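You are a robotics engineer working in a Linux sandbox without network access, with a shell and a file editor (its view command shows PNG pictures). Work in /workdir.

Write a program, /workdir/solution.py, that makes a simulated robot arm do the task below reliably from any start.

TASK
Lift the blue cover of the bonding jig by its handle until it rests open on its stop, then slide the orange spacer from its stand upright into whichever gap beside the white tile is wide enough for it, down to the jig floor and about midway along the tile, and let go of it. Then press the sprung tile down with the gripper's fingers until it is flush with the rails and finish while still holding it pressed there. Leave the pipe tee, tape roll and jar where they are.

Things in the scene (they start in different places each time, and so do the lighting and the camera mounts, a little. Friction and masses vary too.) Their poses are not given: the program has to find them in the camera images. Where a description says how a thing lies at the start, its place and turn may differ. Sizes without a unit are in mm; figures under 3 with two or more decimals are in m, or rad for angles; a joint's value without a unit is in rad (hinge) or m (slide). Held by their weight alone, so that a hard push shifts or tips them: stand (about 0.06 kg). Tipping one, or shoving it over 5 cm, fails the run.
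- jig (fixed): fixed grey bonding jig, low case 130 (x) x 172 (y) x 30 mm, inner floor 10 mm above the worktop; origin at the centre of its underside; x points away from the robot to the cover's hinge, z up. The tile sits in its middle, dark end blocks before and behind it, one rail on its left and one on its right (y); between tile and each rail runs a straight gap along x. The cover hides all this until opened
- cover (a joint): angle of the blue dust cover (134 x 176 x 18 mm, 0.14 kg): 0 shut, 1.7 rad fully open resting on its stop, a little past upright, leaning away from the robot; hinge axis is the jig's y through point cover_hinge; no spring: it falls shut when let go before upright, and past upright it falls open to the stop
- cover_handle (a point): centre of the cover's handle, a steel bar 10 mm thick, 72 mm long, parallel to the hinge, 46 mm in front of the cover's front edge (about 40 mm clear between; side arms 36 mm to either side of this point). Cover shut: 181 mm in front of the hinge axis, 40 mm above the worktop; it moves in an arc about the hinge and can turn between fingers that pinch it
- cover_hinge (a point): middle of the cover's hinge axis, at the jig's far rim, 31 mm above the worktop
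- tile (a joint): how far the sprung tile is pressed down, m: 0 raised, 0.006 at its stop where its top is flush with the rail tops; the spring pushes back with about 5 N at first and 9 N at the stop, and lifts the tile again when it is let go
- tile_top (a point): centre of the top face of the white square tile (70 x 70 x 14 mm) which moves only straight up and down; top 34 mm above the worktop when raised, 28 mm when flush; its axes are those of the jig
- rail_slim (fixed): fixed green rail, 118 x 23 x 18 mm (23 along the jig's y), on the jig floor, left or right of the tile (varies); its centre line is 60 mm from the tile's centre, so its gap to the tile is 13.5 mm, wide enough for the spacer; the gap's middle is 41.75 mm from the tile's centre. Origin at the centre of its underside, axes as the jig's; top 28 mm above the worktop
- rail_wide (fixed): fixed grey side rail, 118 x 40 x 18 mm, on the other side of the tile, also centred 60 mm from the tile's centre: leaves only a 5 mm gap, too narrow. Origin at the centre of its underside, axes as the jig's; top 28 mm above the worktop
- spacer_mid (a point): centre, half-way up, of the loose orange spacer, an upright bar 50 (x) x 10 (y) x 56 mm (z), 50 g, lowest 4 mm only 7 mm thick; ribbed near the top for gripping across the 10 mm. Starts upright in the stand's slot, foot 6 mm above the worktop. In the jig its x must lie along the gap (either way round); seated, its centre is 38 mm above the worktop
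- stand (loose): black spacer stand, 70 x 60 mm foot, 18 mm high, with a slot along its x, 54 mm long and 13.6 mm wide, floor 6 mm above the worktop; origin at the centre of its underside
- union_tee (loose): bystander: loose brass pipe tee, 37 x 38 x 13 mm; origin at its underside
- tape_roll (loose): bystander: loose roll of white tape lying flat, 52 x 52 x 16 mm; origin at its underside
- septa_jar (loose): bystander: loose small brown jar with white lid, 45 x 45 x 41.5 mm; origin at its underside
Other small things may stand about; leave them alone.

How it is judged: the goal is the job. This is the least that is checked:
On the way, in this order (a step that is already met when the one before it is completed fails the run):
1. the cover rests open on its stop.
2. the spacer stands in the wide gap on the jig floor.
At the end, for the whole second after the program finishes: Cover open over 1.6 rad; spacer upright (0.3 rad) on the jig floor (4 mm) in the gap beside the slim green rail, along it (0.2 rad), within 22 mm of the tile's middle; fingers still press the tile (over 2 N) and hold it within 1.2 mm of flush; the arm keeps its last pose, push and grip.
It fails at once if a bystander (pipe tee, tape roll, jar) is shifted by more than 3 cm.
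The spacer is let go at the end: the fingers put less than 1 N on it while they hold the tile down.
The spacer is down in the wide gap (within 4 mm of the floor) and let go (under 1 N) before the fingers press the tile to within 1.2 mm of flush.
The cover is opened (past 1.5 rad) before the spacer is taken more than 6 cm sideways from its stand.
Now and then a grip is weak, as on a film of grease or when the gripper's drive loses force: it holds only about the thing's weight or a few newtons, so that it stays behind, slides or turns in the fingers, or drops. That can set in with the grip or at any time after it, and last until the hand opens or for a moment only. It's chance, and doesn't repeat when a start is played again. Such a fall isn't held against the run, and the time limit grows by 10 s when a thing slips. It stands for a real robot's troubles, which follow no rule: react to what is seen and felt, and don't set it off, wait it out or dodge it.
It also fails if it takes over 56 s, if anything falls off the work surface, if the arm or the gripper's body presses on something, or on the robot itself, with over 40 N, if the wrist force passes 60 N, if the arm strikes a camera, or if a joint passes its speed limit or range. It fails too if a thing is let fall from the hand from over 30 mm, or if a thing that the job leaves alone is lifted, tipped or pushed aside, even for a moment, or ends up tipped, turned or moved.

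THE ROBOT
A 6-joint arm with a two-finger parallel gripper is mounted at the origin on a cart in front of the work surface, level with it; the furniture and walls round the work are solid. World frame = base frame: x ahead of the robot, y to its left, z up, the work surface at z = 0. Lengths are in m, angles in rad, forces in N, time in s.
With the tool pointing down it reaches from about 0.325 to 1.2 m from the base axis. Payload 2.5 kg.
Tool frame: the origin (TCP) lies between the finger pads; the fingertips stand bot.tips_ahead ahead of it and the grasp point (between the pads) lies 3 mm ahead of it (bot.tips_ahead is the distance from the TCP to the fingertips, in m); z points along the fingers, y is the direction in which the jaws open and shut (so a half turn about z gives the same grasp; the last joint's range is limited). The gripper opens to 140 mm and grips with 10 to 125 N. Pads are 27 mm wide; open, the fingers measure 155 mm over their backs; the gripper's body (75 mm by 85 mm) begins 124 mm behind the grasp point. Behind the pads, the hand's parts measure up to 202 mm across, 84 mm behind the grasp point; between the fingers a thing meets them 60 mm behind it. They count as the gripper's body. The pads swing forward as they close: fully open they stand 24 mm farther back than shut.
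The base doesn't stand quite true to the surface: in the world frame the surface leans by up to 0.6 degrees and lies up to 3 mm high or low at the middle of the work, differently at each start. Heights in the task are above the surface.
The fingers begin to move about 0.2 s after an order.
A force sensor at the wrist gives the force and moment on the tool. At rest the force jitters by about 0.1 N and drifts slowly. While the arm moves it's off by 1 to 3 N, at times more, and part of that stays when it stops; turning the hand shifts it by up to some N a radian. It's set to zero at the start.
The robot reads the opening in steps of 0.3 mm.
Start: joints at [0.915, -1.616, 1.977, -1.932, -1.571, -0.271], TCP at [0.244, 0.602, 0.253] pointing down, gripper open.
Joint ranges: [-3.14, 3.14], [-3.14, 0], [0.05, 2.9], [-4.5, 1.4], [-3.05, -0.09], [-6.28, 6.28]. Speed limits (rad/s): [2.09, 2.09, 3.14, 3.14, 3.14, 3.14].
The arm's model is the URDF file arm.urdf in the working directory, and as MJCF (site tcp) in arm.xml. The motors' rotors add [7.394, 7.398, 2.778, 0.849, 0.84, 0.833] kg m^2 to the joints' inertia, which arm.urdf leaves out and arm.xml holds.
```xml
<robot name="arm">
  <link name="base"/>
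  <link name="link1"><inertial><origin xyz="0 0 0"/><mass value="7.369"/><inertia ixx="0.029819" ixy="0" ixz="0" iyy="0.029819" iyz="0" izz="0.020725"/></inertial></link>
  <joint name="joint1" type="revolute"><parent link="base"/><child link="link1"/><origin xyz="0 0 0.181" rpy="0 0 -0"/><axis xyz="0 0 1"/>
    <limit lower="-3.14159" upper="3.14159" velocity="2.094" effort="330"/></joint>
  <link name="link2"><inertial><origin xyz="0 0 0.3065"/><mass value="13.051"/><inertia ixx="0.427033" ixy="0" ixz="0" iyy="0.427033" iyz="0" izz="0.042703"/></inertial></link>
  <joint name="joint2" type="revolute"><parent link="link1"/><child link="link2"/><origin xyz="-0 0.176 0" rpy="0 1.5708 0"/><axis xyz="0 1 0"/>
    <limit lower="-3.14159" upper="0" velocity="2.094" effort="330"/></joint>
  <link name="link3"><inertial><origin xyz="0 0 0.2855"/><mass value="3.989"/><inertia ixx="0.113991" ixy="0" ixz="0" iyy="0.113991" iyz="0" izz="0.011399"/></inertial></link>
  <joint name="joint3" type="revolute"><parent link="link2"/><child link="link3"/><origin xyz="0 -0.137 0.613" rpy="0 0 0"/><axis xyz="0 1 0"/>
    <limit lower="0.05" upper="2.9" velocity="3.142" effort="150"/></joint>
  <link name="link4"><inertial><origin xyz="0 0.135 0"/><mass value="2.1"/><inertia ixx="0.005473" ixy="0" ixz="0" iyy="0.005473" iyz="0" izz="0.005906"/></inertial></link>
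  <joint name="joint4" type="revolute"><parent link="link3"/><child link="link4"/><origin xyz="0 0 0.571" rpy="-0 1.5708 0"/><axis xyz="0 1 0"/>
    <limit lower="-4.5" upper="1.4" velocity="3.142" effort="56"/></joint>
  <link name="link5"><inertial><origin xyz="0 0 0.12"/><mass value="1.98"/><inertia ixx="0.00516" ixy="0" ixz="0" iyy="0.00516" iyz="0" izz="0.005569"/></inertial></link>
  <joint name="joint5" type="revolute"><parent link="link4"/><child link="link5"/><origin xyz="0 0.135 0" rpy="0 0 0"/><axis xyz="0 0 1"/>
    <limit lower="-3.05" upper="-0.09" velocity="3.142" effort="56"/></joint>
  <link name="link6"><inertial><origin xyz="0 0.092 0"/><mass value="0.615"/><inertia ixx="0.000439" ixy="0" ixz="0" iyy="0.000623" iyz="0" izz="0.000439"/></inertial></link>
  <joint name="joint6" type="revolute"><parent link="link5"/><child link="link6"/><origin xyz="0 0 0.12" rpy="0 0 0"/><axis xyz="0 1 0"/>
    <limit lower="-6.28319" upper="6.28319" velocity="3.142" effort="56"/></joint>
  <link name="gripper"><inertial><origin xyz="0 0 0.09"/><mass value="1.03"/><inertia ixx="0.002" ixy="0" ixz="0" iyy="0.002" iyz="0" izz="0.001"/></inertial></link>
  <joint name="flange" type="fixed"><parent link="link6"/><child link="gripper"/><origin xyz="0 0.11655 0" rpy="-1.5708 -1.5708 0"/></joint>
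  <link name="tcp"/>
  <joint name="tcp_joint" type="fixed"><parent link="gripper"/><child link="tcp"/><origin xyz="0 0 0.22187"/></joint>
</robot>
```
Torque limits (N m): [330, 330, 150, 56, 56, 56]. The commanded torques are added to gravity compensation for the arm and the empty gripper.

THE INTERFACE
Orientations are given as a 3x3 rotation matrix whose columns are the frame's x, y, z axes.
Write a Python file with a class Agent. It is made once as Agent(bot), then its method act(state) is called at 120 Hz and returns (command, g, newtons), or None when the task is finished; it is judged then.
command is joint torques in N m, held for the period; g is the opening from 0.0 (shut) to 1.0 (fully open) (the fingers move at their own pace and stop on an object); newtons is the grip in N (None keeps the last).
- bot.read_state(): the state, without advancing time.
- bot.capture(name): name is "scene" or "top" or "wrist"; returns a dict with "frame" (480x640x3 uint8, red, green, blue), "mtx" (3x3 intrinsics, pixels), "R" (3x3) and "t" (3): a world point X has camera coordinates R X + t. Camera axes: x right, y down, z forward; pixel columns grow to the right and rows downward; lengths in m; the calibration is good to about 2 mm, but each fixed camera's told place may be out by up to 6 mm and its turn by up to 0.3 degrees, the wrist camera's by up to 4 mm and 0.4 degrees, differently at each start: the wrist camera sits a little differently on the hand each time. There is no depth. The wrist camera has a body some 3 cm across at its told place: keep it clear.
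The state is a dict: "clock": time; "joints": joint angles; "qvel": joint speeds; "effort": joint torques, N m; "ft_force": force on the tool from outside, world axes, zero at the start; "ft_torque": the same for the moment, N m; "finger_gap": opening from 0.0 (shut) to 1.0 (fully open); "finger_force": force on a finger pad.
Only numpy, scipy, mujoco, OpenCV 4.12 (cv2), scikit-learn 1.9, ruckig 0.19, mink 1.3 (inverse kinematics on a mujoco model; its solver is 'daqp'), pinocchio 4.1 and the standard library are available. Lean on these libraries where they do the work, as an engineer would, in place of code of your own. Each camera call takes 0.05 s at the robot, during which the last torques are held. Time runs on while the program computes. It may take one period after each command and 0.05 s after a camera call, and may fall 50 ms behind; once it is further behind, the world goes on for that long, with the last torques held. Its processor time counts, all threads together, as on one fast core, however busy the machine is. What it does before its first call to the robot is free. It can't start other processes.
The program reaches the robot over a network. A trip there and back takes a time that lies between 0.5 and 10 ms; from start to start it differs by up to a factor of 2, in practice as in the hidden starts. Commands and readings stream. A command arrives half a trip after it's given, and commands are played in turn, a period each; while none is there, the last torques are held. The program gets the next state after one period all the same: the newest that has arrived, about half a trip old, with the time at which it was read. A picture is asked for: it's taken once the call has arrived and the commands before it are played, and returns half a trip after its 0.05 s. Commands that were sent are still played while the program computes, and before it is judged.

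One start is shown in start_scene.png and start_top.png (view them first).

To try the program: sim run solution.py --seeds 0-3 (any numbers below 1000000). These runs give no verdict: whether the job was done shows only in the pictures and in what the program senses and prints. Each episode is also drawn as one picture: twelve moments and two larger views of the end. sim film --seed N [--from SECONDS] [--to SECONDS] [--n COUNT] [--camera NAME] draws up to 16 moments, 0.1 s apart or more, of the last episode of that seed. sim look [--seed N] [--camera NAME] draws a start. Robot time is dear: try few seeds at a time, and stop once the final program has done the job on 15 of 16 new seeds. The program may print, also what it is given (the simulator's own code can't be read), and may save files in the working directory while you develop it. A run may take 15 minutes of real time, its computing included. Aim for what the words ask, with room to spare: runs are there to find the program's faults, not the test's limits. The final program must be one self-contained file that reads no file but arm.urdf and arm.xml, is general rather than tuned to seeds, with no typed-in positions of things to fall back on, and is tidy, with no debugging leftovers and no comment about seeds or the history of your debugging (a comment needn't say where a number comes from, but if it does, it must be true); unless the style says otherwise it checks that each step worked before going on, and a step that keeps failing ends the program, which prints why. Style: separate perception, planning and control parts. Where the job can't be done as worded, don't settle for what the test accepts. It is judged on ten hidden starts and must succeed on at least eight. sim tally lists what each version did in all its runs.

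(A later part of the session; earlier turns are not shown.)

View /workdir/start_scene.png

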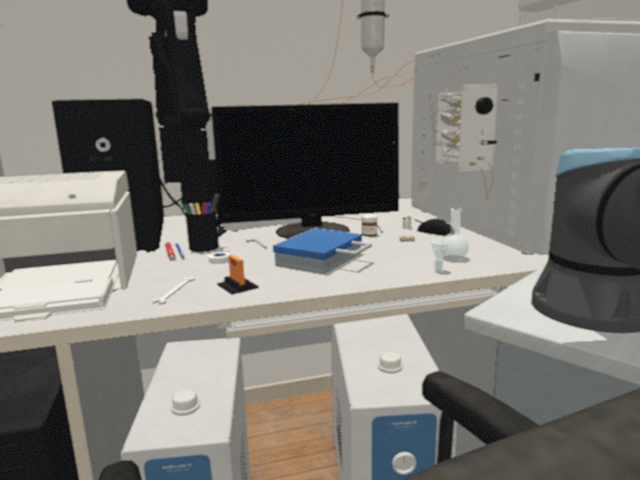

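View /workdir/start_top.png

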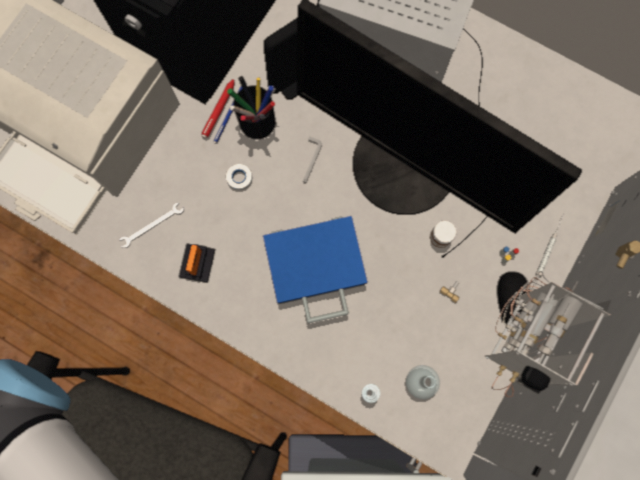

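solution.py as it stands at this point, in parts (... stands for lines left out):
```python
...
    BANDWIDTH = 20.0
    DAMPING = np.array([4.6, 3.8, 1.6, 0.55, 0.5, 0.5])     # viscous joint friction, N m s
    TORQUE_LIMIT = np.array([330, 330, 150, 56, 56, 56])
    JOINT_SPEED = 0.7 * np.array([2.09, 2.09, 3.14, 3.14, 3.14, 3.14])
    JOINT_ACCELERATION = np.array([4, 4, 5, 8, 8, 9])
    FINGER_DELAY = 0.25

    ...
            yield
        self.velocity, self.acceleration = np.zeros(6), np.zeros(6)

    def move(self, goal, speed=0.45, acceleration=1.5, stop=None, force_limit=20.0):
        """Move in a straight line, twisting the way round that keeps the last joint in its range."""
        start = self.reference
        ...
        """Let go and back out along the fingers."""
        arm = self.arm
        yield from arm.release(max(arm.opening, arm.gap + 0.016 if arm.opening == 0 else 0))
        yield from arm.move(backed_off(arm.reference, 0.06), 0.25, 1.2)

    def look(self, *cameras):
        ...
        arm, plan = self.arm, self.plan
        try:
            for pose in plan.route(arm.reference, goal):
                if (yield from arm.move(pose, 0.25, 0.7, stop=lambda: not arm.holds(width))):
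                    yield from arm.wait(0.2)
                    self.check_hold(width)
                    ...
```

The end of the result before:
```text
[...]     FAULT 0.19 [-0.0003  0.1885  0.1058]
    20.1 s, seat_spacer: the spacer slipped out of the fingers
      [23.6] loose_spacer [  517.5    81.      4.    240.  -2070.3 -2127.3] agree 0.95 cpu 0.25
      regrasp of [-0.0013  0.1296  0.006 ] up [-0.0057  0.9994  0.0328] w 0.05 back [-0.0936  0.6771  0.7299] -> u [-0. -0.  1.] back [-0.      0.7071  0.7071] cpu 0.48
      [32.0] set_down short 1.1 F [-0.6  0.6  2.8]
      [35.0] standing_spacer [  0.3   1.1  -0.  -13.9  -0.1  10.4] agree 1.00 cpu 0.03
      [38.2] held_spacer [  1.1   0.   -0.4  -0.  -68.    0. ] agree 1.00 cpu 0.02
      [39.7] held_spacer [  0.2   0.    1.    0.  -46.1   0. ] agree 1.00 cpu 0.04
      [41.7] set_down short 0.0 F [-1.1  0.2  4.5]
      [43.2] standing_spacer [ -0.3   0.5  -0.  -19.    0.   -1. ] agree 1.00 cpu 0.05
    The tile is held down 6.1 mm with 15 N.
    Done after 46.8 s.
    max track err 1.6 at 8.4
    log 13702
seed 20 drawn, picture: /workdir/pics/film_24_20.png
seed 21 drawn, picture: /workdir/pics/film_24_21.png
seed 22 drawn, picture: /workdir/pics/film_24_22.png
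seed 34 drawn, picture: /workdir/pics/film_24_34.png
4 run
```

```bash
cd /workdir; sed -i 's/JOINT_SPEED = 0.7 \*/JOINT_SPEED = 0.8 */; s/np.array(\[4, 4, 5, 8, 8, 9\])/np.array([5, 5, 6, 10, 10, 12])/; s/speed=0.45, acceleration=1.5/speed=0.45, acceleration=2.0/; s/arm.move(pose, 0.25, 0.7,/arm.move(pose, 0.25, 0.9,/; s/0.06), 0.25, 1.2)/0.06), 0.3, 1.8)/' solution.py; sed -n 1,420p solution.py
```

```bash
cd /workdir; sed -n '421,$p' solution.py; awk 'length>120{print FILENAME": "FNR}' solution.py
```

```text
"""Open the bonding jig, seat the spacer in its wide gap and hold the tile down.

Perception  fits the outlines of known boxes to the camera pictures.
Planning    turns the poses of things into poses of the hand.
Control     tracks the hand's reference with computed torque and feels for contact.
Job         runs the steps, checks each one and repeats it if it failed.

Poses are 4x4 matrices in the world frame; lengths are in m.
"""
from dataclasses import dataclass

import cv2
import mujoco
import numpy as np
from ruckig import InputParameter, Ruckig, Trajectory
from scipy.optimize import least_squares
from scipy.spatial.transform import Rotation

cv2.setNumThreads(1)

# Sizes of things, in the jig's frame unless named otherwise.
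COVER_SIZE = np.array([0.134, 0.176, 0.018])
COVER_CENTRE = np.array([0.0, 0.0, 0.040])
COVER_STOP = 1.7
HINGE = np.array([0.068, 0.0, 0.031])
HANDLE = np.array([HINGE[0] - 0.181, 0.0, 0.040])
HANDLE_THICKNESS = 0.010
JIG_SIZE = np.array([0.130, 0.172, 0.030])
JIG_FLOOR = 0.010
RAIL_TOP = 0.028
RAIL_OFFSET = 0.060
GAP_OFFSET = 0.04175
TILE_SIZE = np.array([0.070, 0.070, 0.014])
TILE_TOP = 0.034
TILE_TRAVEL = 0.006
SPACER_SIZE = np.array([0.050, 0.010, 0.056])
SPACER_HALF = SPACER_SIZE[2] / 2
STAND_SIZE = np.array([0.070, 0.060, 0.018])
STAND_FLOOR = 0.006

# The robot.
PERIOD = 1 / 120
FULL_OPENING = 0.140
GRASP_AHEAD = 0.003
PAD_WIDTH = 0.027
PAD_THICKNESS = 0.0075
PAD_SETBACK = 0.024         # when fully open


class StepFailed(Exception):
    """A step did not work; the message says why."""


def shift(x=0.0, y=0.0, z=0.0):
    pose = np.eye(4)
    pose[:3, 3] = x, y, z
    return pose


def turn(x=0.0, y=0.0, z=0.0):
    """The rotation with this rotation vector."""
    pose = np.eye(4)
    pose[:3, :3] = cv2.Rodrigues(np.array([x, y, z], float))[0]
    return pose


def nudge(six):
    return shift(*six[:3]) @ turn(*six[3:6])


def apply(pose, points):
    return points @ pose[:3, :3].T + pose[:3, 3]


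def difference(goal, start):
    """Displacement and rotation vector from start to goal, in world axes."""
    rotation = Rotation.from_matrix(goal[:3, :3] @ start[:3, :3].T)
    return np.r_[goal[:3, 3] - start[:3, 3], rotation.as_rotvec()]


def displaced(pose, six):
    """The pose moved by a displacement and a rotation vector in world axes."""
    moved = turn(*six[3:]) @ pose
    moved[:3, 3] = pose[:3, 3] + six[:3]
    return moved


def heading(pose):
    return np.arctan2(pose[1, 0], pose[0, 0])


def cover_swing(angle):
    """How the cover moves in the jig's frame when it opens by this angle."""
    return shift(*HINGE) @ turn(y=angle) @ shift(*-HINGE)


inv = np.linalg.inv


# ---------------------------------------------------------------- perception

@dataclass
class Colour:
    """A range of hue, saturation and value, and RGB weights that rise inside it."""
    low: tuple
    high: tuple
    weights: tuple


BLUE = Colour((98, 65, 35), (122, 255, 255), (-1, 0, 1))
ORANGE = Colour((4, 90, 45), (23, 255, 255), (1, 0, -1))
GREEN = Colour((45, 55, 25), (90, 255, 255), (-0.5, 1, -0.5))
GAMMA = 2.2


class Box:
    """A box of one colour, centred on its origin."""

    def __init__(self, size, colour):
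        signs = np.array([[x, y, z] for x in (-1, 1) for y in (-1, 1) for z in (-1, 1)])
        self.corners = signs * size / 2
        self.colour = colour


COVER = Box(COVER_SIZE, BLUE)
SPACER = Box(SPACER_SIZE, ORANGE)


class View:
    """One picture and the pose of the camera that took it."""

    def __init__(self, name, shot, mounts):
        self.name = name
        self.rgb = shot["frame"]
        self.hsv = cv2.cvtColor(self.rgb, cv2.COLOR_RGB2HSV)
        self.matrix = np.asarray(shot["mtx"])
        self.told = shift(*shot["t"])
        self.told[:3, :3] = shot["R"]
        self.mounts = mounts

    @property
    def from_world(self):
        return self.mounts[self.name] @ self.told

    def project(self, pose, points):
        pixels = apply(self.from_world @ pose, points) @ self.matrix.T
        return pixels[:, :2] / pixels[:, 2:]

    def on_level(self, pixel, height):
        """Where the ray through a pixel meets a level plane."""
        camera = inv(self.from_world)
        ray = camera[:3, :3] @ np.linalg.solve(self.matrix, [*pixel, 1.0])
        return camera[:3, 3] + ray * (height - camera[2, 3]) / ray[2]

    def mask(self, colour):
        return cv2.inRange(self.hsv, colour.low, colour.high) // 255

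    def blobs(self, colour, least_area):
        """The pixels of each connected patch of a colour."""
        count, labels, stats, _ = cv2.connectedComponentsWithStats(self.mask(colour))
        for label in range(1, count):
            left, top, width, height, area = stats[label]
            if area >= least_area:
                rows, columns = np.nonzero(labels[top:top + height, left:left + width] == label)
                yield np.c_[columns + left, rows + top]

    def silhouette(self, box, pose):
        return cv2.convexHull(self.project(pose, box.corners).astype(np.float32))

    def share(self, box, pose):
        """The part of the box's silhouette that shows the box's colour."""
        inside = np.zeros(self.rgb.shape[:2], np.uint8)
        cv2.fillConvexPoly(inside, np.round(self.silhouette(box, pose)).astype(np.int32), 1)
        return np.count_nonzero(inside & self.mask(box.colour)) / max(1, np.count_nonzero(inside))

    def edges(self, box, pose, reach, dark_occludes):
        """Search across the box's expected outline for its edge, up to reach pixels away.

        Returns points on the box, the pixels where the edge was found and the outline's normals.
        """
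        pixels = self.project(pose, box.corners)
        hull = cv2.convexHull(pixels.astype(np.float32), returnPoints=False)[:, 0]
        points, normals = [], []
        for a, b in zip(hull, np.roll(hull, -1)):
            along = pixels[b] - pixels[a]
            length = np.linalg.norm(along)
            if length > 6:
                steps = np.linspace(2.5 / length, 1 - 2.5 / length, int(np.clip(length / 3, 2, 24)))
                points += [box.corners[a] + s * (box.corners[b] - box.corners[a]) for s in steps]
                normals += [np.array([along[1], -along[0]]) / length] * len(steps)
        points, normals = np.array(points), np.array(normals)
        expected = self.project(pose, points)

        step, flank = 0.5, 5
        offsets = step * np.arange(-round(reach / step) - flank, round(reach / step) + flank + 1)
        grid = (expected[:, None] + offsets[:, None] * normals[:, None]).astype(np.float32)
        rgb = cv2.remap(self.rgb, grid, None, cv2.INTER_LINEAR)
        inside = cv2.inRange(cv2.cvtColor(rgb, cv2.COLOR_RGB2HSV), box.colour.low, box.colour.high) > 0
        strength = (rgb / 255) ** GAMMA @ np.array(box.colour.weights, float)
        in_frame = ((grid > 0) & (grid < np.array(self.rgb.shape[1::-1]) - 1)).all(axis=(1, 2))

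        found, where = [], []
        for i in np.flatnonzero(in_frame):
            exits = np.flatnonzero(inside[i, flank:-flank - 1] & ~inside[i, flank + 1:-flank]) + flank
            if len(exits) == 0:
                continue
            k = exits[np.argmin(abs(offsets[exits]))]
            profile = strength[i, k - flank:k + flank + 1]
            contrast = profile[0] - profile[-1]
            if contrast < 0.02 or (dark_occludes and rgb[i, k + flank].max() < 35):
                continue
            found.append(i)
            where.append(offsets[k - flank] + step * np.trapezoid((profile - profile[-1]) / contrast))
        return points[found], expected[found] + np.array(where)[:, None] * normals[found], normals[found]


def softened(residuals):
    """Residuals whose squares grow only linearly, so that outliers count for little."""
    return residuals / (1 + residuals**2) ** 0.25


def fit_outline(views, box, place, spread, reaches=(8, 3, 2), hidden=None, dark_occludes=False):
    """Fit parameters so that the box, at place(parameters), has the outline seen in the views.

    The parameters are expected to be zero give or take spread. hidden(points) marks points of the
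    box not to be used. Returns the parameters and the share of edge points that agree with them.
    """
    edge_noise = 0.3
    spread = np.r_[spread, 0.5]     # the last parameter is how far inside the true edge one is found
    scaled = np.zeros(len(spread))
    for reach in reaches:
        pose = place(scaled * spread)
        edges = [view.edges(box, pose, reach, dark_occludes) for view in views]
        if hidden:
            edges = [[part[~hidden(edge[0])] for part in edge] for edge in edges]
        count = sum(len(edge[0]) for edge in edges)
        if count < 8:
            return (scaled * spread)[:-1], 0.0

        def across(trial):
            pose = place(trial * spread)
            return np.concatenate([((view.project(pose, points) - pixels) * normals).sum(axis=1)
                                   for view, (points, pixels, normals) in zip(views, edges)]) - trial[-1] * spread[-1]

        scaled = least_squares(lambda trial: np.r_[softened(across(trial) / edge_noise), trial],
                               scaled, ftol=1e-4, max_nfev=15).x
    return (scaled * spread)[:-1], float(np.mean(abs(across(scaled)) < 1.2))


COMPASS = np.array([f(np.radians(np.arange(0, 360, 15))) for f in (np.cos, np.sin)])


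def extent(pixels):
    """How far the pixels reach in each compass direction."""
    return (pixels @ COMPASS).max(axis=0)


def overshoot(views, box, pose, extents):
    """How far the box's silhouettes reach beyond the extents seen, in pixels."""
    return np.concatenate([extent(view.project(pose, box.corners)) - seen for view, seen in zip(views, extents)])


def match_blob(view, box, blob, height, attitudes):
    """The pose, among the attitudes, whose silhouette overlaps the blob most, and that overlap."""
    outline = cv2.convexHull(blob.astype(np.float32))
    area = cv2.contourArea(outline)
    centre = shift(*view.on_level(blob.mean(axis=0), height))
    best = (0.0, None)
    for attitude in attitudes:
        silhouette = view.silhouette(box, centre @ attitude)
        common = cv2.intersectConvexConvex(outline, silhouette)[0]
        overlap = common / (area + cv2.contourArea(silhouette) - common) * min(1.0, len(blob) / max(area, 1))
        if overlap > best[0]:
            best = (overlap, centre @ attitude)
    return best


class Perception:
    """Finds the jig and the spacer, and corrects the cameras' told mounts by the cover's outline."""

    HEADINGS = [turn(z=angle) for angle in np.radians(np.arange(-90, 90, 4))]

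    def __init__(self, bot):
        self.bot = bot
        self.mounts = {name: np.eye(4) for name in ("top", "scene", "wrist")}

    def capture(self, name):
        return View(name, self.bot.capture(name), self.mounts)

    def spot_jig(self, top):
        """Rough pose of the shut jig."""
        matches = [match_blob(top, COVER, blob, COVER_CENTRE[2], self.HEADINGS)
                   for blob in top.blobs(BLUE, 1500)]
        overlap, pose = max(matches, key=lambda match: match[0], default=(0.0, None))
        if overlap < 0.6:
            raise StepFailed("the blue cover is not in the top picture")
        return pose @ shift(*-COVER_CENTRE)

    def spot_spacer(self, top):
        """Rough pose of the spacer in its black stand."""
        showing = Box(SPACER_SIZE - [0, 0, STAND_SIZE[2] - STAND_FLOOR], ORANGE)
        height = (STAND_SIZE[2] + STAND_FLOOR + SPACER_SIZE[2]) / 2
        matches = []
        for blob in top.blobs(ORANGE, 60):
            if len(blob) < 1000:
                overlap, pose = match_blob(top, showing, blob, height, self.HEADINGS)
                around = top.project(pose @ shift(z=-0.025), np.array([[0, 0.022, 0], [0, -0.022, 0]]))
                on_stand = all(cv2.getRectSubPix(top.rgb, (3, 3), tuple(pixel)).mean() < 90 for pixel in around)
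                saturation = np.percentile(top.hsv[blob[:, 1], blob[:, 0], 1], 75) / 255
                matches.append((overlap * saturation * (1.0 if on_stand else 0.5), pose))
        score, pose = max(matches, key=lambda match: match[0], default=(0.0, None))
        if score < 0.35:
            raise StepFailed("the orange spacer is not in the top picture")
        return pose @ shift(z=STAND_FLOOR + SPACER_HALF - height)

    def survey_jig(self, rough, wrist_views, fixed_views):
        """Exact pose of the shut jig; finds the errors of all camera mounts as well."""
        cover = rough @ shift(*COVER_CENTRE)
        x, _ = fit_outline(wrist_views[:1], COVER, lambda x: cover @ shift(x[0], x[1]) @ turn(z=x[2]),
                           [0.02, 0.02, 0.1], reaches=(30, 10), dark_occludes=True)
        cover = cover @ shift(x[0], x[1]) @ turn(z=x[2])

        def place(x):
            self.mounts["wrist"] = nudge(x[6:])
            return cover @ nudge(x[:6])

        spread = [0.01, 0.01, 0.003, 0.005, 0.005, 0.02] + [0.003] * 3 + [0.005] * 3
        x, agreement = fit_outline(wrist_views, COVER, place, spread, (16, 4, 2), dark_occludes=True)
        if agreement < 0.7:
            raise StepFailed("the cover's outline does not fit the wrist pictures")
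        cover = place(x)
        for view in fixed_views:
            self._correct_mount(view, cover)
        return cover @ shift(*-COVER_CENTRE)

    def _correct_mount(self, view, cover):
        def place(x):
            self.mounts[view.name] = nudge(x)
            return cover

        place(fit_outline([view], COVER, place, [0.004] * 3 + [0.003] * 3)[0])

    @staticmethod
    def cover_angle(jig, scene):
        """The cover's angle, given that it lies shut or near its stop."""
        def place(angle):
            return jig @ cover_swing(angle) @ shift(*COVER_CENTRE)

        rest = max((0.0, COVER_STOP), key=lambda angle: scene.share(COVER, place(angle)))
        x, _ = fit_outline([scene], COVER, lambda x: place(rest + x[0]), [0.2])
        return rest + x[0]

    @staticmethod
    def wide_side(jig, view):
        """+1 if the slim green rail is on the jig's left, -1 if on its right."""
        rail = Box(np.array([0.100, 0.018, 0.0]), GREEN)
        shares = {side: view.share(rail, jig @ shift(0, side * RAIL_OFFSET, RAIL_TOP)) for side in (1, -1)}
        side = max(shares, key=shares.get)
        if shares[side] < 0.4 or shares[-side] > 0.2:
            raise StepFailed("the green rail is not to be seen in the jig")
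        return side

    @staticmethod
    def standing_spacer(expected, wrist):
        """Exact pose of a spacer standing on the same floor as expected, or None if it is not there."""
        def place(x):
            foot = expected @ shift(x[0], x[1], -SPACER_HALF)
            return foot @ turn(z=x[2]) @ turn(x=x[3]) @ shift(z=SPACER_HALF)

        x, agreement = fit_outline([wrist], SPACER, place, [0.01, 0.01, 0.15, 0.01], (14, 6, 3, 2),
                                   hidden=lambda points: points[:, 2] < 0)
        found = place(x)
        top_face = Box(SPACER_SIZE * [1, 1, 0], ORANGE)
        roof = Box(SPACER_SIZE * [1, 3, 0], ORANGE)
        shares = [wrist.share(face, found @ shift(z=SPACER_HALF)) for face in (top_face, roof)]
        return found if agreement > 0.7 and shares[0] > 0.75 and shares[1] < 0.8 else None

    @staticmethod
    def lying_spacer(expected, wrist):
        """Exact pose of a spacer lying flat on the same floor as expected, or None if it is not there."""
        def place(x):
            return expected @ shift(x[0], 0, x[1]) @ turn(y=x[2])

        x, agreement = fit_outline([wrist], SPACER, place, [0.01, 0.01, 0.15], (14, 6, 2))
        return place(x) if agreement > 0.7 and wrist.share(SPACER, place(x)) > 0.8 else None

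    @staticmethod
    def held_spacer(expected, wrist, scene):
        """Pose of the spacer between the pads, where it can only slide along them and turn.

        The fingers hide its sides from the wrist camera, so only its two ends count in that picture.
        """
        vicinity = Box(SPACER_SIZE + [0.03, 0, 0.03], ORANGE)
        extents = []
        for view in (wrist, scene):
            region = view.silhouette(vicinity, expected)
            blobs = [blob for blob in view.blobs(ORANGE, 25)
                     if cv2.pointPolygonTest(region, tuple(blob.mean(axis=0)), False) >= 0]
            if not blobs:
                return None
            extents.append(extent(np.vstack(blobs)) + 0.7)
        weights = np.r_[1.2 * (abs(COMPASS[0]) < 0.01), np.full(COMPASS.shape[1], 0.2)]

        def place(x):
            pads = SPACER_HALF / 2
            return expected @ shift(x[0], 0, pads) @ turn(y=x[2]) @ shift(z=x[1] - pads)

        def misfit(x):
            return np.r_[softened(weights * overshoot([wrist, scene], SPACER, place(x), extents)),
                         x / [0.0015, 0.008, 0.25]]

        fits = [least_squares(misfit, [0, 0, angle], x_scale=[0.01, 0.01, 0.3], ftol=1e-3, max_nfev=20)
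                for angle in (0.0, -0.5, 0.5)]
        return place(min(fits, key=lambda fit: fit.cost).x)

    @staticmethod
    def spacer_blob(wrist, near):
        """The orange patch of the spacer's size that is closest to a point."""
        target = wrist.project(np.eye(4), near[None])[0]
        blobs = [blob for blob in wrist.blobs(ORANGE, 400) if len(blob) < 12000]
```

```text
        if not blobs:
            raise StepFailed("the spacer is nowhere to be seen")
        return min(blobs, key=lambda blob: np.linalg.norm(blob.mean(axis=0) - target))

    def loose_spacer(self, views, near):
        """Pose of the spacer, however it lies, from wrist pictures taken from different sides."""
        extents = [extent(self.spacer_blob(view, near)) for view in views]

        def fitted(start, tolerance):
            def misfit(x):
                return np.r_[softened(overshoot(views, SPACER, displaced(start, x[:6]), extents) - x[6]), x[6] - 1]

            result = least_squares(misfit, np.zeros(7), x_scale=[0.01] * 3 + [0.3] * 3 + [1], ftol=tolerance, max_nfev=20)
            return result.cost, displaced(start, result.x[:6])

        starts = [shift(*near) @ turn(z=angle) @ attitude for angle in np.radians(np.arange(0, 180, 36))
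                  for attitude in (np.eye(4), turn(x=np.pi / 2), turn(y=np.pi / 2))]
        likely = sorted((fitted(start, 0.03) for start in starts), key=lambda fit: fit[0])[:3]
        _, rough = min((fitted(pose @ turn(y=angle), 1e-3) for _, pose in likely for angle in (0, np.pi / 2)),
                       key=lambda fit: fit[0])
        x, agreement = fit_outline(views, SPACER, lambda x: rough @ nudge(x), [0.005] * 3 + [0.1] * 3, (4, 2))
        pose = rough @ nudge(x)
        if agreement < 0.7:
            raise StepFailed("the spacer's outline does not fit the wrist pictures")
        return max((pose, pose @ turn(y=np.pi)), key=lambda pose: self._ribs_seen(pose, views) + 0.05 * pose[2, 2])

    @staticmethod
    def _ribs_seen(pose, views):
        """How dark the stripes are where the ribs should be: the outline does not tell top from foot."""
        darkness = 0.0
        for view in views:
            eye = inv(view.from_world @ pose)[:3, 3]
            face = np.sign(eye[1]) * SPACER_SIZE[1] / 2
            ribs = np.array([[x, face, z] for x in np.linspace(-0.008, 0.008, 5) for z in np.linspace(0.010, 0.022, 25)])
            values = cv2.remap(view.hsv[..., 2], view.project(pose, ribs)[None].astype(np.float32), None, cv2.INTER_LINEAR)
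            dark, light = np.percentile(values, [20, 90])
            darkness += (1 - dark / max(light, 1)) * abs(eye[1]) / np.linalg.norm(eye)
        return darkness


# ------------------------------------------------------------------ planning

class Planner:
    """Poses for the hand, from the poses of the jig and the spacer.

    The wrist and forearm stick out to the hand's right. The hand works leaning back or to the left,
    which keeps them away from the furniture on that side and the hand away from the open cover.
    """

    DOWN = turn(y=np.pi)        # fingers down, camera on the -x side, jaws along y
    LEAN = 0.27
    GAP_LEAN = 0.06             # as much as leaves the spacer a millimetre on both sides in the gap
    RELEASE_ANGLE = COVER_STOP - 0.02
    GRIP_DEPTH = 0.027          # lowest edge of the fingertips below the spacer's top
    CARRY_HEIGHT = TILE_TOP + 0.018

    def __init__(self, tips_ahead):
        self.tips_ahead = tips_ahead
        self.jig = None
        self.stand = None
        self.side = None

    def tips_at(self, pose, opening=0.0):
        """The hand pointing down the pose's z with its fingertips at the origin."""
        return pose @ self.DOWN @ shift(z=pad_setback(opening) - self.tips_ahead)

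    def tip_edge_at(self, pose):
        """The hand leaning back with the lowest edge of its fingertips at the origin."""
        return self.tips_at(pose @ turn(y=-self.LEAN) @ shift(PAD_WIDTH / 2))

    def in_jig(self, pose):
        return inv(self.jig) @ pose

    def lowest(self, spacer):
        """Height of the spacer's lowest corner above the worktop."""
        return apply(self.in_jig(spacer), SPACER.corners)[:, 2].min()

    def raised(self, pose, height):
        return shift(*self.jig[:3, 2] * height) @ pose

    def survey_poses(self):
        """Views of the cover from hand poses different enough to show the camera's mount."""
        cover = self.jig @ shift(*COVER_CENTRE)
        return [cover @ turn(x=-0.40) @ self.DOWN @ shift(z=-0.15),
                cover @ turn(y=-0.15) @ self.DOWN @ shift(z=-0.10),
                cover @ turn(z=-np.pi / 2) @ self.DOWN @ shift(z=-0.10)]

    def on_handle(self, angle):
        """The hand pinching the handle with the cover at this angle."""
        centre = apply(cover_swing(angle), HANDLE)
        lean = turn(y=-0.4 * angle / COVER_STOP) @ turn(x=-self.LEAN)
        return self.jig @ shift(*centre) @ lean @ turn(z=-np.pi / 2) @ self.DOWN @ shift(z=-GRASP_AHEAD)

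    def overlook(self, point, lean=0.0):
        """A view of a point from above or leaning back and left, clear of the open cover."""
        x, y, _ = apply(inv(self.jig), point)
        return self.tips_at(self.jig @ shift(min(x, -0.01), y, 0.02) @ turn(-lean, -lean) @ shift(z=0.11))

    def route(self, start, goal):
        """Poses that lead to the goal, going round the open cover where a straight line might graze it."""
        inner, outer = sorted((self.in_jig(start), self.in_jig(goal)), key=lambda pose: abs(pose[1, 3]))
        if outer[0, 3] < 0.01 or abs(outer[1, 3]) < 0.1 or abs(inner[1, 3]) > 0.14:
            return [goal]
        return [self.jig @ shift(-outer[0, 3]) @ outer, goal]

    def is_upright(self, spacer):
        """Whether it stands well enough to be pinched by its ribs; it may be tipped along its length."""
        up = self.in_jig(spacer)[2]
        return abs(up[1]) < 0.3 and up[2] > 0.75

    def squared_up(self, spacer):
        """An upright spacer's pose without its lean, its x pointing away from the robot."""
        local = self.in_jig(spacer)
        angle = (heading(local) + np.pi / 2) % np.pi - np.pi / 2
        top = apply(local, np.array([0, 0, SPACER_HALF]))
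        return self.jig @ shift(*top) @ turn(z=angle) @ shift(z=-SPACER_HALF)

    def pinched(self, spacer):
        """An upright spacer's pose once the pads have straightened it."""
        square = self.squared_up(spacer)
        tipped = np.arcsin(spacer[:3, 2] @ square[:3, 0])
        return square @ shift(z=SPACER_HALF) @ turn(y=tipped) @ shift(z=-SPACER_HALF)

    def on_spacer(self, spacer):
        """The hand pinching an upright spacer by its ribs."""
        return self.tip_edge_at(self.squared_up(spacer) @ shift(-0.009, 0, SPACER_HALF - self.GRIP_DEPTH))

    def seat(self):
        """The spacer's pose on the floor of the wide gap."""
        return self.jig @ shift(0, self.side * GAP_OFFSET, JIG_FLOOR + SPACER_HALF)

    def entering(self):
        """The spacer's pose, still in the hand, on the floor of the wide gap."""
        middle = (TILE_TOP - JIG_FLOOR + 0.004) / 2 - SPACER_HALF
        lean = self.GAP_LEAN if self.side < 0 else 0.0
        return self.seat() @ shift(z=middle) @ turn(x=-lean) @ shift(z=-middle)

    def is_seated(self, spacer):
        local = inv(self.seat()) @ self.squared_up(spacer)
        return (self.in_jig(spacer)[2, 2] > np.cos(0.2) and abs(heading(local)) < 0.1
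                and (abs(local[:3, 3]) < [0.010, 0.008, 0.004]).all())

    def setting_down(self, place, in_hand):
        """The hand when the spacer, held as it is, meets the floor of an upright place."""
        turned = difference(inv(self.squared_up(place)) @ self.on_spacer(place) @ in_hand, np.eye(4))[4]
        held = place @ turn(y=turned - np.clip(turned, -0.2, 0.2))
        return self.raised(held, self.lowest(place) - self.lowest(held)) @ inv(in_hand)

    def on_tile(self):
        return self.tip_edge_at(self.jig @ shift(z=TILE_TOP))


@dataclass
class Regrasp:
    """Grip the spacer across width with the hand at grasp, and set it down at place."""
    grasp: np.ndarray
    width: float
    place: np.ndarray


class RegraspPlanner:
    """Finds a way to stand a fallen spacer up in front of the jig, or to lay it there for the next try."""

    SLACK = 0.014               # how much wider than the spacer the fingers open
    LEAST_ROOM = 0.0012
    LEAST_CONTACT = 50          # mm^2 of a pad on the spacer

    def __init__(self, plan):
        self.plan = plan
        jig = plan.jig
        cover = jig @ cover_swing(COVER_STOP) @ shift(*COVER_CENTRE)
        self.obstacles = [(jig @ shift(z=-0.5), np.array([2.0, 2.0, 1.0])),
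                          (jig @ shift(z=JIG_SIZE[2] / 2), JIG_SIZE),
                          (jig @ shift(z=TILE_TOP - TILE_SIZE[2] / 2), TILE_SIZE),
                          (cover @ shift(-0.026), COVER_SIZE + [0.052, 0.01, 0.01]),
                          (plan.stand @ shift(z=STAND_SIZE[2] / 2), STAND_SIZE)]

    def best(self, spacer):
        options = []
        for attitude, width, face in self._approaches(spacer):
            for worth, place in self._places():
                carried = place @ inv(spacer)
                if self._may_lean(attitude) and self._may_lean(carried @ attitude):
                    options += [(worth + merit, Regrasp(grasp, width, place))
                                for merit, grasp in self._grips(attitude, width, face, carried)]
        if not options:
            raise StepFailed("the fallen spacer lies where the fingers cannot pick it up")
        return max(options, key=lambda option: option[0])[1]

    def _places(self):
        """Standing is best; next is lying with its top to the left, where a leaning hand can stand it up."""
        plan = self.plan
        stand = plan.in_jig(plan.stand)[1, 3]
        spot = plan.jig @ shift(HANDLE[0] - 0.01, np.clip(stand - np.sign(stand) * 0.19, -0.06, 0.06))
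        for quarter in range(4):
            heading_turn = turn(z=quarter * np.pi / 2)
            yield 4.0 - 0.1 * (quarter % 2), spot @ shift(z=SPACER_HALF) @ heading_turn
            for face in (0.0, np.pi):
                lying = spot @ shift(z=SPACER_SIZE[1] / 2) @ heading_turn @ turn(x=-np.pi / 2) @ turn(z=face)
                yield (2.0 if quarter == 0 else 0.0), lying

    @staticmethod
    def _approaches(spacer):
        """Hand attitudes at the spacer's centre, the width between the pads and the outline they press on, in mm."""
        for axis, to_jaws in enumerate((turn(z=-np.pi / 2), np.eye(4), turn(x=np.pi / 2))):
            for angle in np.radians(np.arange(0, 360, 15)):
                local = to_jaws @ turn(y=angle)
                attitude = spacer @ local
                if attitude[2, 2] < -0.5:
                    if attitude[0, 0] > 0:
                        local = local @ turn(z=np.pi)
                    face = cv2.convexHull(apply(inv(local), SPACER.corners)[:, [0, 2]].astype(np.float32) * 1000)
                    yield spacer @ local, SPACER_SIZE[axis], face

    def _may_lean(self, hand):
        """A little any way, or much to the left and back, where the arm came from and there is room."""
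        x, y, z = -self.plan.in_jig(hand)[:3, 2]
        return z > np.cos(0.3) or (z > np.cos(0.85) and 1.4 < np.arctan2(y, x) < 2.8)

    def _grips(self, attitude, width, face, carried):
        """For a few places along the spacer, the deepest grip with room at both ends, and its merit."""
        depths = np.arange(0.006, -0.026, -0.001)
        for aside in (-0.012, -0.006, 0.0, 0.006, 0.012):
            level = self.plan.tips_at(attitude @ shift(aside) @ Planner.DOWN, width)
            rooms = np.minimum(self._rooms(level, width, depths), self._rooms(carried @ level, width, depths))
            if rooms.max() < self.LEAST_ROOM:
                continue
            k = np.argmax(rooms >= self.LEAST_ROOM)
            pad = [[aside + x * PAD_WIDTH / 2, depths[k] - z] for x, z in ((-1, 0), (1, 0), (1, 0.06), (-1, 0.06))]
            area, patch = cv2.intersectConvexConvex(face, np.array(pad, np.float32) * 1000)
            if area > self.LEAST_CONTACT:
                off_centre = np.linalg.norm(patch.mean(axis=0))
                merit = min(area / 300, 0.5) + min(50 * rooms[k], 0.2) - 0.015 * off_centre - attitude[2, 2]
                yield merit, level @ shift(z=depths[k])

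    def _rooms(self, hand, width, depths):
        """Least distance from the open hand to any obstacle, with the hand advanced by each depth."""
        points = hand_points(width + self.SLACK, self.plan.tips_ahead - pad_setback(width))
        points = apply(hand, points) + depths[:, None, None] * hand[:3, 2]
        return np.min([(abs(apply(inv(pose), points)) - size / 2).max(axis=2).min(axis=1)
                       for pose, size in self.obstacles], axis=0)


def pad_setback(opening):
    """How far the pads stand back from where they are when shut."""
    return PAD_SETBACK * (opening / FULL_OPENING) ** 2.5


def hand_points(opening, tips):
    """Points on the outside of the fingers, knuckles, body, camera and wrist, in the tool frame."""
    back = opening / 2 + PAD_THICKNESS
    sections = [(PAD_WIDTH / 2, back, tips), (PAD_WIDTH / 2, back, tips - 0.02), (0.016, back + 0.012, tips - 0.045),
                (0.02, back + 0.03, -0.055), (0.02, 0.066 + opening / 4, -0.081), (0.04, 0.07, -0.12)]
    sections += [(0.06, 0.06, z) for z in np.arange(-0.14, -0.36, -0.02)]
    points = [[i * x, j * y, z] for x, y, z in sections for i in (-1, 0, 1) for j in (-1, 1)]
    points += [[i * PAD_WIDTH / 2, j * (back - PAD_THICKNESS - 0.006), tips] for i in (-1, 1) for j in (-1, 1)]
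    return np.array(points + [[0.09, 0.01, -0.2]])


def backed_off(hand, distance):
    return hand @ shift(z=-distance)


# ------------------------------------------------------------------- control

class Arm:
    """Computed-torque tracking of a reference pose. Motions are generators, stepped once a period."""

    BANDWIDTH = 20.0
    DAMPING = np.array([4.6, 3.8, 1.6, 0.55, 0.5, 0.5])     # viscous joint friction, N m s
    TORQUE_LIMIT = np.array([330, 330, 150, 56, 56, 56])
    JOINT_SPEED = 0.8 * np.array([2.09, 2.09, 3.14, 3.14, 3.14, 3.14])
    JOINT_ACCELERATION = np.array([5, 5, 6, 10, 10, 12])
    FINGER_DELAY = 0.25

    def __init__(self):
        self.model = mujoco.MjModel.from_xml_path("arm.xml")
        self.model.opt.gravity[:] = 0
        self.data, self.preview = mujoco.MjData(self.model), mujoco.MjData(self.model)
        self.jacobian_rate = np.zeros((6, 6))
        self.reference = None
        self.velocity, self.acceleration = np.zeros(6), np.zeros(6)
        self.integral, self.steady_torque = np.zeros(6), np.zeros(6)
        self.coasting = False
        self.smooth_force, self.force_zero = np.zeros(3), np.zeros(3)
        self.opening, self.grip_force = FULL_OPENING, 20.0

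    def sense(self, state):
        self.clock = state["clock"]
        self.gap = state["finger_gap"] * FULL_OPENING
        self.pad_force = state["finger_force"]
        self.smooth_force += 0.35 * (state["ft_force"] - self.smooth_force)
        self.data.qpos[:], self.data.qvel[:] = state["joints"], state["qvel"]
        self.pose, self.jacobian = self._kinematics(self.data)
        mujoco.mj_jacDot(self.model, self.data, self.jacobian_rate[:3], self.jacobian_rate[3:],
< truncated lines 296-427 >
... until this force opposes the hand. Returns whether it did."""
        direction = goal[:3, 3] - self.reference[:3, 3]
        direction /= np.linalg.norm(direction)
        touched = yield from self.move(goal, speed, 0.4, lambda: -self.force @ direction > force)
        if touched:
            self.reference = shift(*-0.0002 * direction) @ self.pose
        return touched

    def press(self, direction, force, seconds, reach):
        """Push in a direction with a steady force, advancing no more than reach."""
        start, advance, end = self.reference, 0.0, self.clock + seconds
        while self.clock < end:
            rate = np.clip(0.001 * (force + self.force @ direction), -0.008, 0.008)
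            advance = min(advance + rate * PERIOD, reach)
            self.reference = shift(*advance * direction) @ start
            yield

    def set_fingers(self, opening, force=None):
        self.opening = opening
        self.grip_force = force or self.grip_force

    def fingers_done(self):
        """Wait until the fingers have reached their opening or stopped on something."""
        since, gap = self.clock + self.FINGER_DELAY, self.gap
        while abs(self.gap - self.opening) > 0.001 and self.clock < since + 0.1:
            if abs(self.gap - gap) > 0.0005:
                since, gap = self.clock, self.gap
            yield

    def grip(self, width, force):
        """Close the fingers. Returns whether they hold something of this width."""
        self.set_fingers(0.0, force)
        yield from self.fingers_done()
        return self.holds(width)

    def holds(self, width):
        return abs(self.gap - width) < 0.005

    @property
    def grip_is_weak(self):
        return self.pad_force < 0.5 * self.grip_force

    def release(self, opening):
        self.set_fingers(opening)
        yield from self.fingers_done()


# ----------------------------------------------------------------------- job

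class Job:
    """The steps of the task, each checked and repeated if it failed."""

    TRIES = 4
    NARROW = 0.030
    HANDLE_GRIP, SPACER_GRIP, TILE_PUSH = 20.0, 40.0, 15.0

    def __init__(self, bot, arm):
        self.arm = arm
        self.eyes = Perception(bot)
        self.plan = Planner(bot.tips_ahead)
        self.spacer = None      # where the spacer should be; None once it is lost
        self.last_seen = None
        self.slides = 0

    def run(self):
        yield from self.survey()
        yield from self.repeat(self.open_cover)
        yield from self.repeat(self.seat_spacer)
        yield from self.repeat(self.press_tile)

    def repeat(self, step):
        for _ in range(self.TRIES):
            try:
                return (yield from step())
            except StepFailed as failure:
                reason = f"{step.__name__}: {failure}"
            print(f"{self.arm.clock:.1f} s, {reason}")
            yield from self.withdraw()
        raise StepFailed(reason)

    def withdraw(self):
        """Let go and back out along the fingers."""
        arm = self.arm
        yield from arm.release(max(arm.opening, arm.gap + 0.016 if arm.opening == 0 else 0))
        yield from arm.move(backed_off(arm.reference, 0.06), 0.3, 1.8)

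    def look(self, *cameras):
        yield from self.arm.settle()
        return [self.eyes.capture(camera) for camera in cameras]

    def travel(self, goal):
        for pose in self.plan.route(self.arm.reference, goal):
            yield from self.arm.move(pose)

    def reach(self, grasp, opening):
        """Come down on a grasp with the fingers open, feeling the way over the last part."""
        arm = self.arm
        arm.set_fingers(opening)
        yield from arm.move(backed_off(grasp, 0.06))
        yield from arm.fingers_done()
        yield from arm.move(backed_off(grasp, 0.032), 0.15, 1.0)
        yield from arm.tare()
        if (yield from arm.touch(grasp, 0.045, 4.0)):
            raise StepFailed("the fingers met something on their way to the grip")

    def grip(self, width, force, name):
        if not (yield from self.arm.grip(width, force)):
            raise StepFailed(f"the fingers missed the {name}")

    def survey(self):
        eyes, plan = self.eyes, self.plan
        top, scene = eyes.capture("top"), eyes.capture("scene")
        plan.jig = eyes.spot_jig(top)
        wrist_views = []
        for pose in plan.survey_poses():
            yield from self.arm.move(pose)
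            wrist_views += yield from self.look("wrist")
        plan.jig = eyes.survey_jig(plan.jig, wrist_views, [top, scene])
        self.spacer = plan.squared_up(eyes.spot_spacer(top))
        self.spacer = plan.raised(self.spacer, STAND_FLOOR - plan.lowest(self.spacer))
        plan.stand = self.spacer @ shift(z=-STAND_FLOOR - SPACER_HALF)

    def open_cover(self):
        arm, plan = self.arm, self.plan
        yield from self.reach(plan.on_handle(0.0), self.NARROW)
        yield from arm.tare()
        yield from self.grip(HANDLE_THICKNESS, self.HANDLE_GRIP, "handle")
        if (yield from arm.follow(lambda s: plan.on_handle(s * plan.RELEASE_ANGLE), 0.16, 0.4,
                                  stop=lambda: not arm.holds(HANDLE_THICKNESS), force_limit=30.0, give=0.003)):
            print(f"{arm.clock:.1f} s, the handle slipped out of the fingers")
        yield from self.withdraw()
        yield from arm.move(plan.overlook(plan.jig[:3, 3]))
        yield from arm.release(FULL_OPENING)
        wrist, scene = yield from self.look("wrist", "scene")
        angle = self.eyes.cover_angle(plan.jig, scene)
        if angle < COVER_STOP - 0.1:
            raise StepFailed(f"the cover is at {angle:.2f} rad, not on its stop")
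        plan.side = self.eyes.wide_side(plan.jig, wrist)

    def seat_spacer(self):
        """Find the spacer and do whatever brings it nearer its seat, until it is seen there."""
        plan = self.plan
        for _ in range(5):
            yield from self.find_spacer()
            if plan.is_seated(self.spacer):
                return
            if plan.is_upright(self.spacer):
                yield from self.transfer()
            else:
                yield from self.regrasp()
        raise StepFailed("the spacer does not stay where it is put")

    def find_spacer(self):
        """Confirm that the spacer is where it should be, or else search for it."""
        arm, plan, eyes = self.arm, self.plan, self.eyes
        if self.spacer is not None:
            self.last_seen = self.spacer[:3, 3]
            if plan.is_upright(self.spacer):
                arm.set_fingers(self.NARROW)
                yield from self.travel(backed_off(plan.on_spacer(self.spacer), 0.06))
                self.spacer = eyes.standing_spacer(self.spacer, *(yield from self.look("wrist")))
            else:
                self.spacer = eyes.lying_spacer(self.spacer, *(yield from self.look("wrist")))
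        if self.spacer is None:
            yield from self.search_spacer()

    def search_spacer(self):
        arm, plan, eyes = self.arm, self.plan, self.eyes
        for _ in range(2):
            aimed_at = self.last_seen
            yield from self.travel(plan.overlook(aimed_at))
            yield from arm.release(FULL_OPENING)
            above, = yield from self.look("wrist")
            self.last_seen = above.on_level(eyes.spacer_blob(above, aimed_at).mean(axis=0), 0.025)
            if np.linalg.norm((self.last_seen - aimed_at)[:2]) < 0.05:
                break
        along, aside, _ = apply(inv(plan.seat()), self.last_seen)
        if abs(aside) < 0.015 and abs(along) < 0.04:
            self.spacer = eyes.standing_spacer(plan.seat() @ shift(along), above)
        if self.spacer is None:
            yield from arm.move(plan.overlook(self.last_seen, 0.32))
            slanting, = yield from self.look("wrist")
            self.spacer = eyes.loose_spacer([above, slanting], self.last_seen)

    def carry(self, goal, width):
        """Move with the spacer in the fingers. If that fails, it is lowered before the fingers open."""
        arm, plan = self.arm, self.plan
        try:
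            for pose in plan.route(arm.reference, goal):
                if (yield from arm.move(pose, 0.25, 0.9, stop=lambda: not arm.holds(width))):
                    yield from arm.wait(0.2)
                    self.check_hold(width)
                    # It slid, but the fingers still have it: make room for it to hang lower.
                    goal = plan.raised(goal, 0.02)
                    yield from arm.move(plan.raised(arm.reference, 0.02), 0.1, 0.5)
                    return (yield from self.carry(goal, width))
        except StepFailed:
            if arm.holds(width):
                yield from arm.tare()
                yield from arm.touch(plan.raised(arm.reference, -0.08), 0.04, 3.5)
            raise

    def check_hold(self, width):
        self.last_seen = self.plan.raised(self.arm.pose, -0.05)[:3, 3]
        if not self.arm.holds(width):
            raise StepFailed("the spacer slipped out of the fingers")

    def look_in_hand(self, in_hand):
        """The spacer's pose in the hand, given how it was last held, and whether it has slid since."""
        views = yield from self.look("wrist", "scene")
        hand = self.arm.pose
        held = self.eyes.held_spacer(hand @ in_hand, *views)
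        yield from self.arm.resume()
        self.check_hold(SPACER_SIZE[1])
        if held is not None:
            slide = difference(held, hand @ in_hand)
            if np.linalg.norm(slide[:3]) > 0.004 or np.linalg.norm(slide[3:]) > 0.14:
                return inv(hand) @ held, True
        return in_hand, False

    def set_down(self, hand, width):
        """Lower the spacer until it meets something. Returns how far short of this pose the hand stopped."""
        arm, plan = self.arm, self.plan

        def height():
            return plan.in_jig(arm.reference)[2, 3] - plan.in_jig(hand)[2, 3]

        self.check_hold(width)
        yield from arm.move(plan.raised(hand, max(height(), 0.004)), 0.1, 0.6)
        yield from arm.tare()
        if not (yield from arm.touch(plan.raised(hand, 0.003), 0.035, 3.5)):
            yield from arm.touch(plan.raised(hand, -0.003), 0.01, 2.5)
        self.check_hold(width)
        return height()

    def transfer(self):
        """Take the upright spacer to the wide gap."""
        arm, plan, thickness = self.arm, self.plan, SPACER_SIZE[1]
        spacer = plan.pinched(self.spacer)
        source = plan.squared_up(spacer)
        grasp = plan.on_spacer(source)
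        lifted = plan.raised(grasp, max(0.02, plan.CARRY_HEIGHT - plan.lowest(spacer)))
        yield from self.reach(grasp, self.NARROW)
        yield from self.grip(thickness, self.SPACER_GRIP, "spacer")
        cut_short = yield from arm.move(lifted, 0.12, 0.6, stop=lambda: arm.grip_is_weak)
        self.check_hold(thickness)
        in_hand, slid = yield from self.look_in_hand(inv(grasp) @ spacer)
        if cut_short or arm.grip_is_weak or (slid and self.slides < 2):
            self.slides += slid
            yield from self.put_back(source, in_hand, "the grip on the spacer is weak")

        self.spacer = None
        for aside in (0.0, 0.002, -0.002):
            place = plan.entering() @ shift(y=aside)
            above = plan.raised(plan.setting_down(place, in_hand), plan.CARRY_HEIGHT - JIG_FLOOR)
            yield from self.carry(above, thickness)
            in_hand, _ = yield from self.look_in_hand(in_hand)
            short = yield from self.set_down(plan.setting_down(place, in_hand), thickness)
            if short < 0.010:
                self.spacer = plan.seat()
                return (yield from self.withdraw())
            print(f"{arm.clock:.1f} s, the spacer caught {short * 1000:.0f} mm above the jig floor")
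            yield from self.carry(above, thickness)
        yield from self.carry(lifted, thickness)
        yield from self.put_back(source, in_hand, "the spacer does not go into the gap")

    def put_back(self, source, in_hand, reason):
        """Set the spacer down where it was picked up, and fail the step."""
        self.spacer = source
        yield from self.set_down(self.plan.setting_down(source, in_hand), SPACER_SIZE[1])
        raise StepFailed(f"{reason}, so it was put back")

    def regrasp(self):
        """Move a fallen spacer to the front of the jig, standing it up if that can be done in one go."""
        arm, plan, fallen = self.arm, self.plan, self.spacer
        step = RegraspPlanner(plan).best(fallen)
        self.spacer = None
        yield from self.reach(backed_off(step.grasp, 0.008), step.width + RegraspPlanner.SLACK)
        if (yield from arm.touch(step.grasp, 0.02, 3.0)):
            yield from arm.move(backed_off(arm.reference, 0.002))
        release = step.place @ inv(fallen) @ arm.reference
        yield from self.grip(step.width, self.SPACER_GRIP, "spacer")
        height = plan.CARRY_HEIGHT + SPACER_HALF
        yield from self.carry(plan.raised(arm.reference, max(0.02, height - plan.in_jig(fallen)[2, 3])), step.width)
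        yield from self.carry(plan.raised(release, height - plan.in_jig(step.place)[2, 3]), step.width)
        yield from self.carry(plan.raised(release, 0.010), step.width)
        yield from self.set_down(release, step.width)
        self.spacer = step.place
        yield from self.withdraw()
        if plan.is_upright(step.place):
            yield from arm.move(plan.raised(arm.reference, 0.03))

    def press_tile(self):
        arm, plan = self.arm, self.plan
        contact, down = plan.on_tile(), -plan.jig[:3, 2]
        arm.set_fingers(0.0, self.SPACER_GRIP)
        yield from arm.move(plan.raised(contact, 0.06))
        yield from arm.fingers_done()
        yield from arm.move(plan.raised(contact, 0.005), 0.15, 0.8, force_limit=8.0)
        yield from arm.tare()
        if not (yield from arm.touch(plan.raised(contact, -0.005), 0.01, 2.5)):
            raise StepFailed("the fingers did not meet the tile")
        touched = arm.pose[:3, 3]
        yield from arm.press(down, self.TILE_PUSH, 1.6, TILE_TRAVEL + 0.004)
        travel, push = (arm.pose[:3, 3] - touched) @ down, -arm.force @ down
        if travel < TILE_TRAVEL - 0.001 or push < 0.8 * self.TILE_PUSH:
            raise StepFailed(f"the tile went down {travel * 1000:.1f} mm under {push:.0f} N")
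        print(f"The tile is held down {travel * 1000:.1f} mm with {push:.0f} N.")


class Agent:
    def __init__(self, bot):
        self.arm = Arm()
        self.steps = Job(bot, self.arm).run()

    def act(self, state):
        self.arm.sense(state)
        try:
            next(self.steps)
        except StopIteration:
            print(f"Done after {self.arm.clock:.1f} s.")
            return None
        except StepFailed as failure:
            print(f"Giving up: {failure}")
            return None
        return self.arm.command()
solution.py: 433
solution.py: 454
solution.py: 455
```

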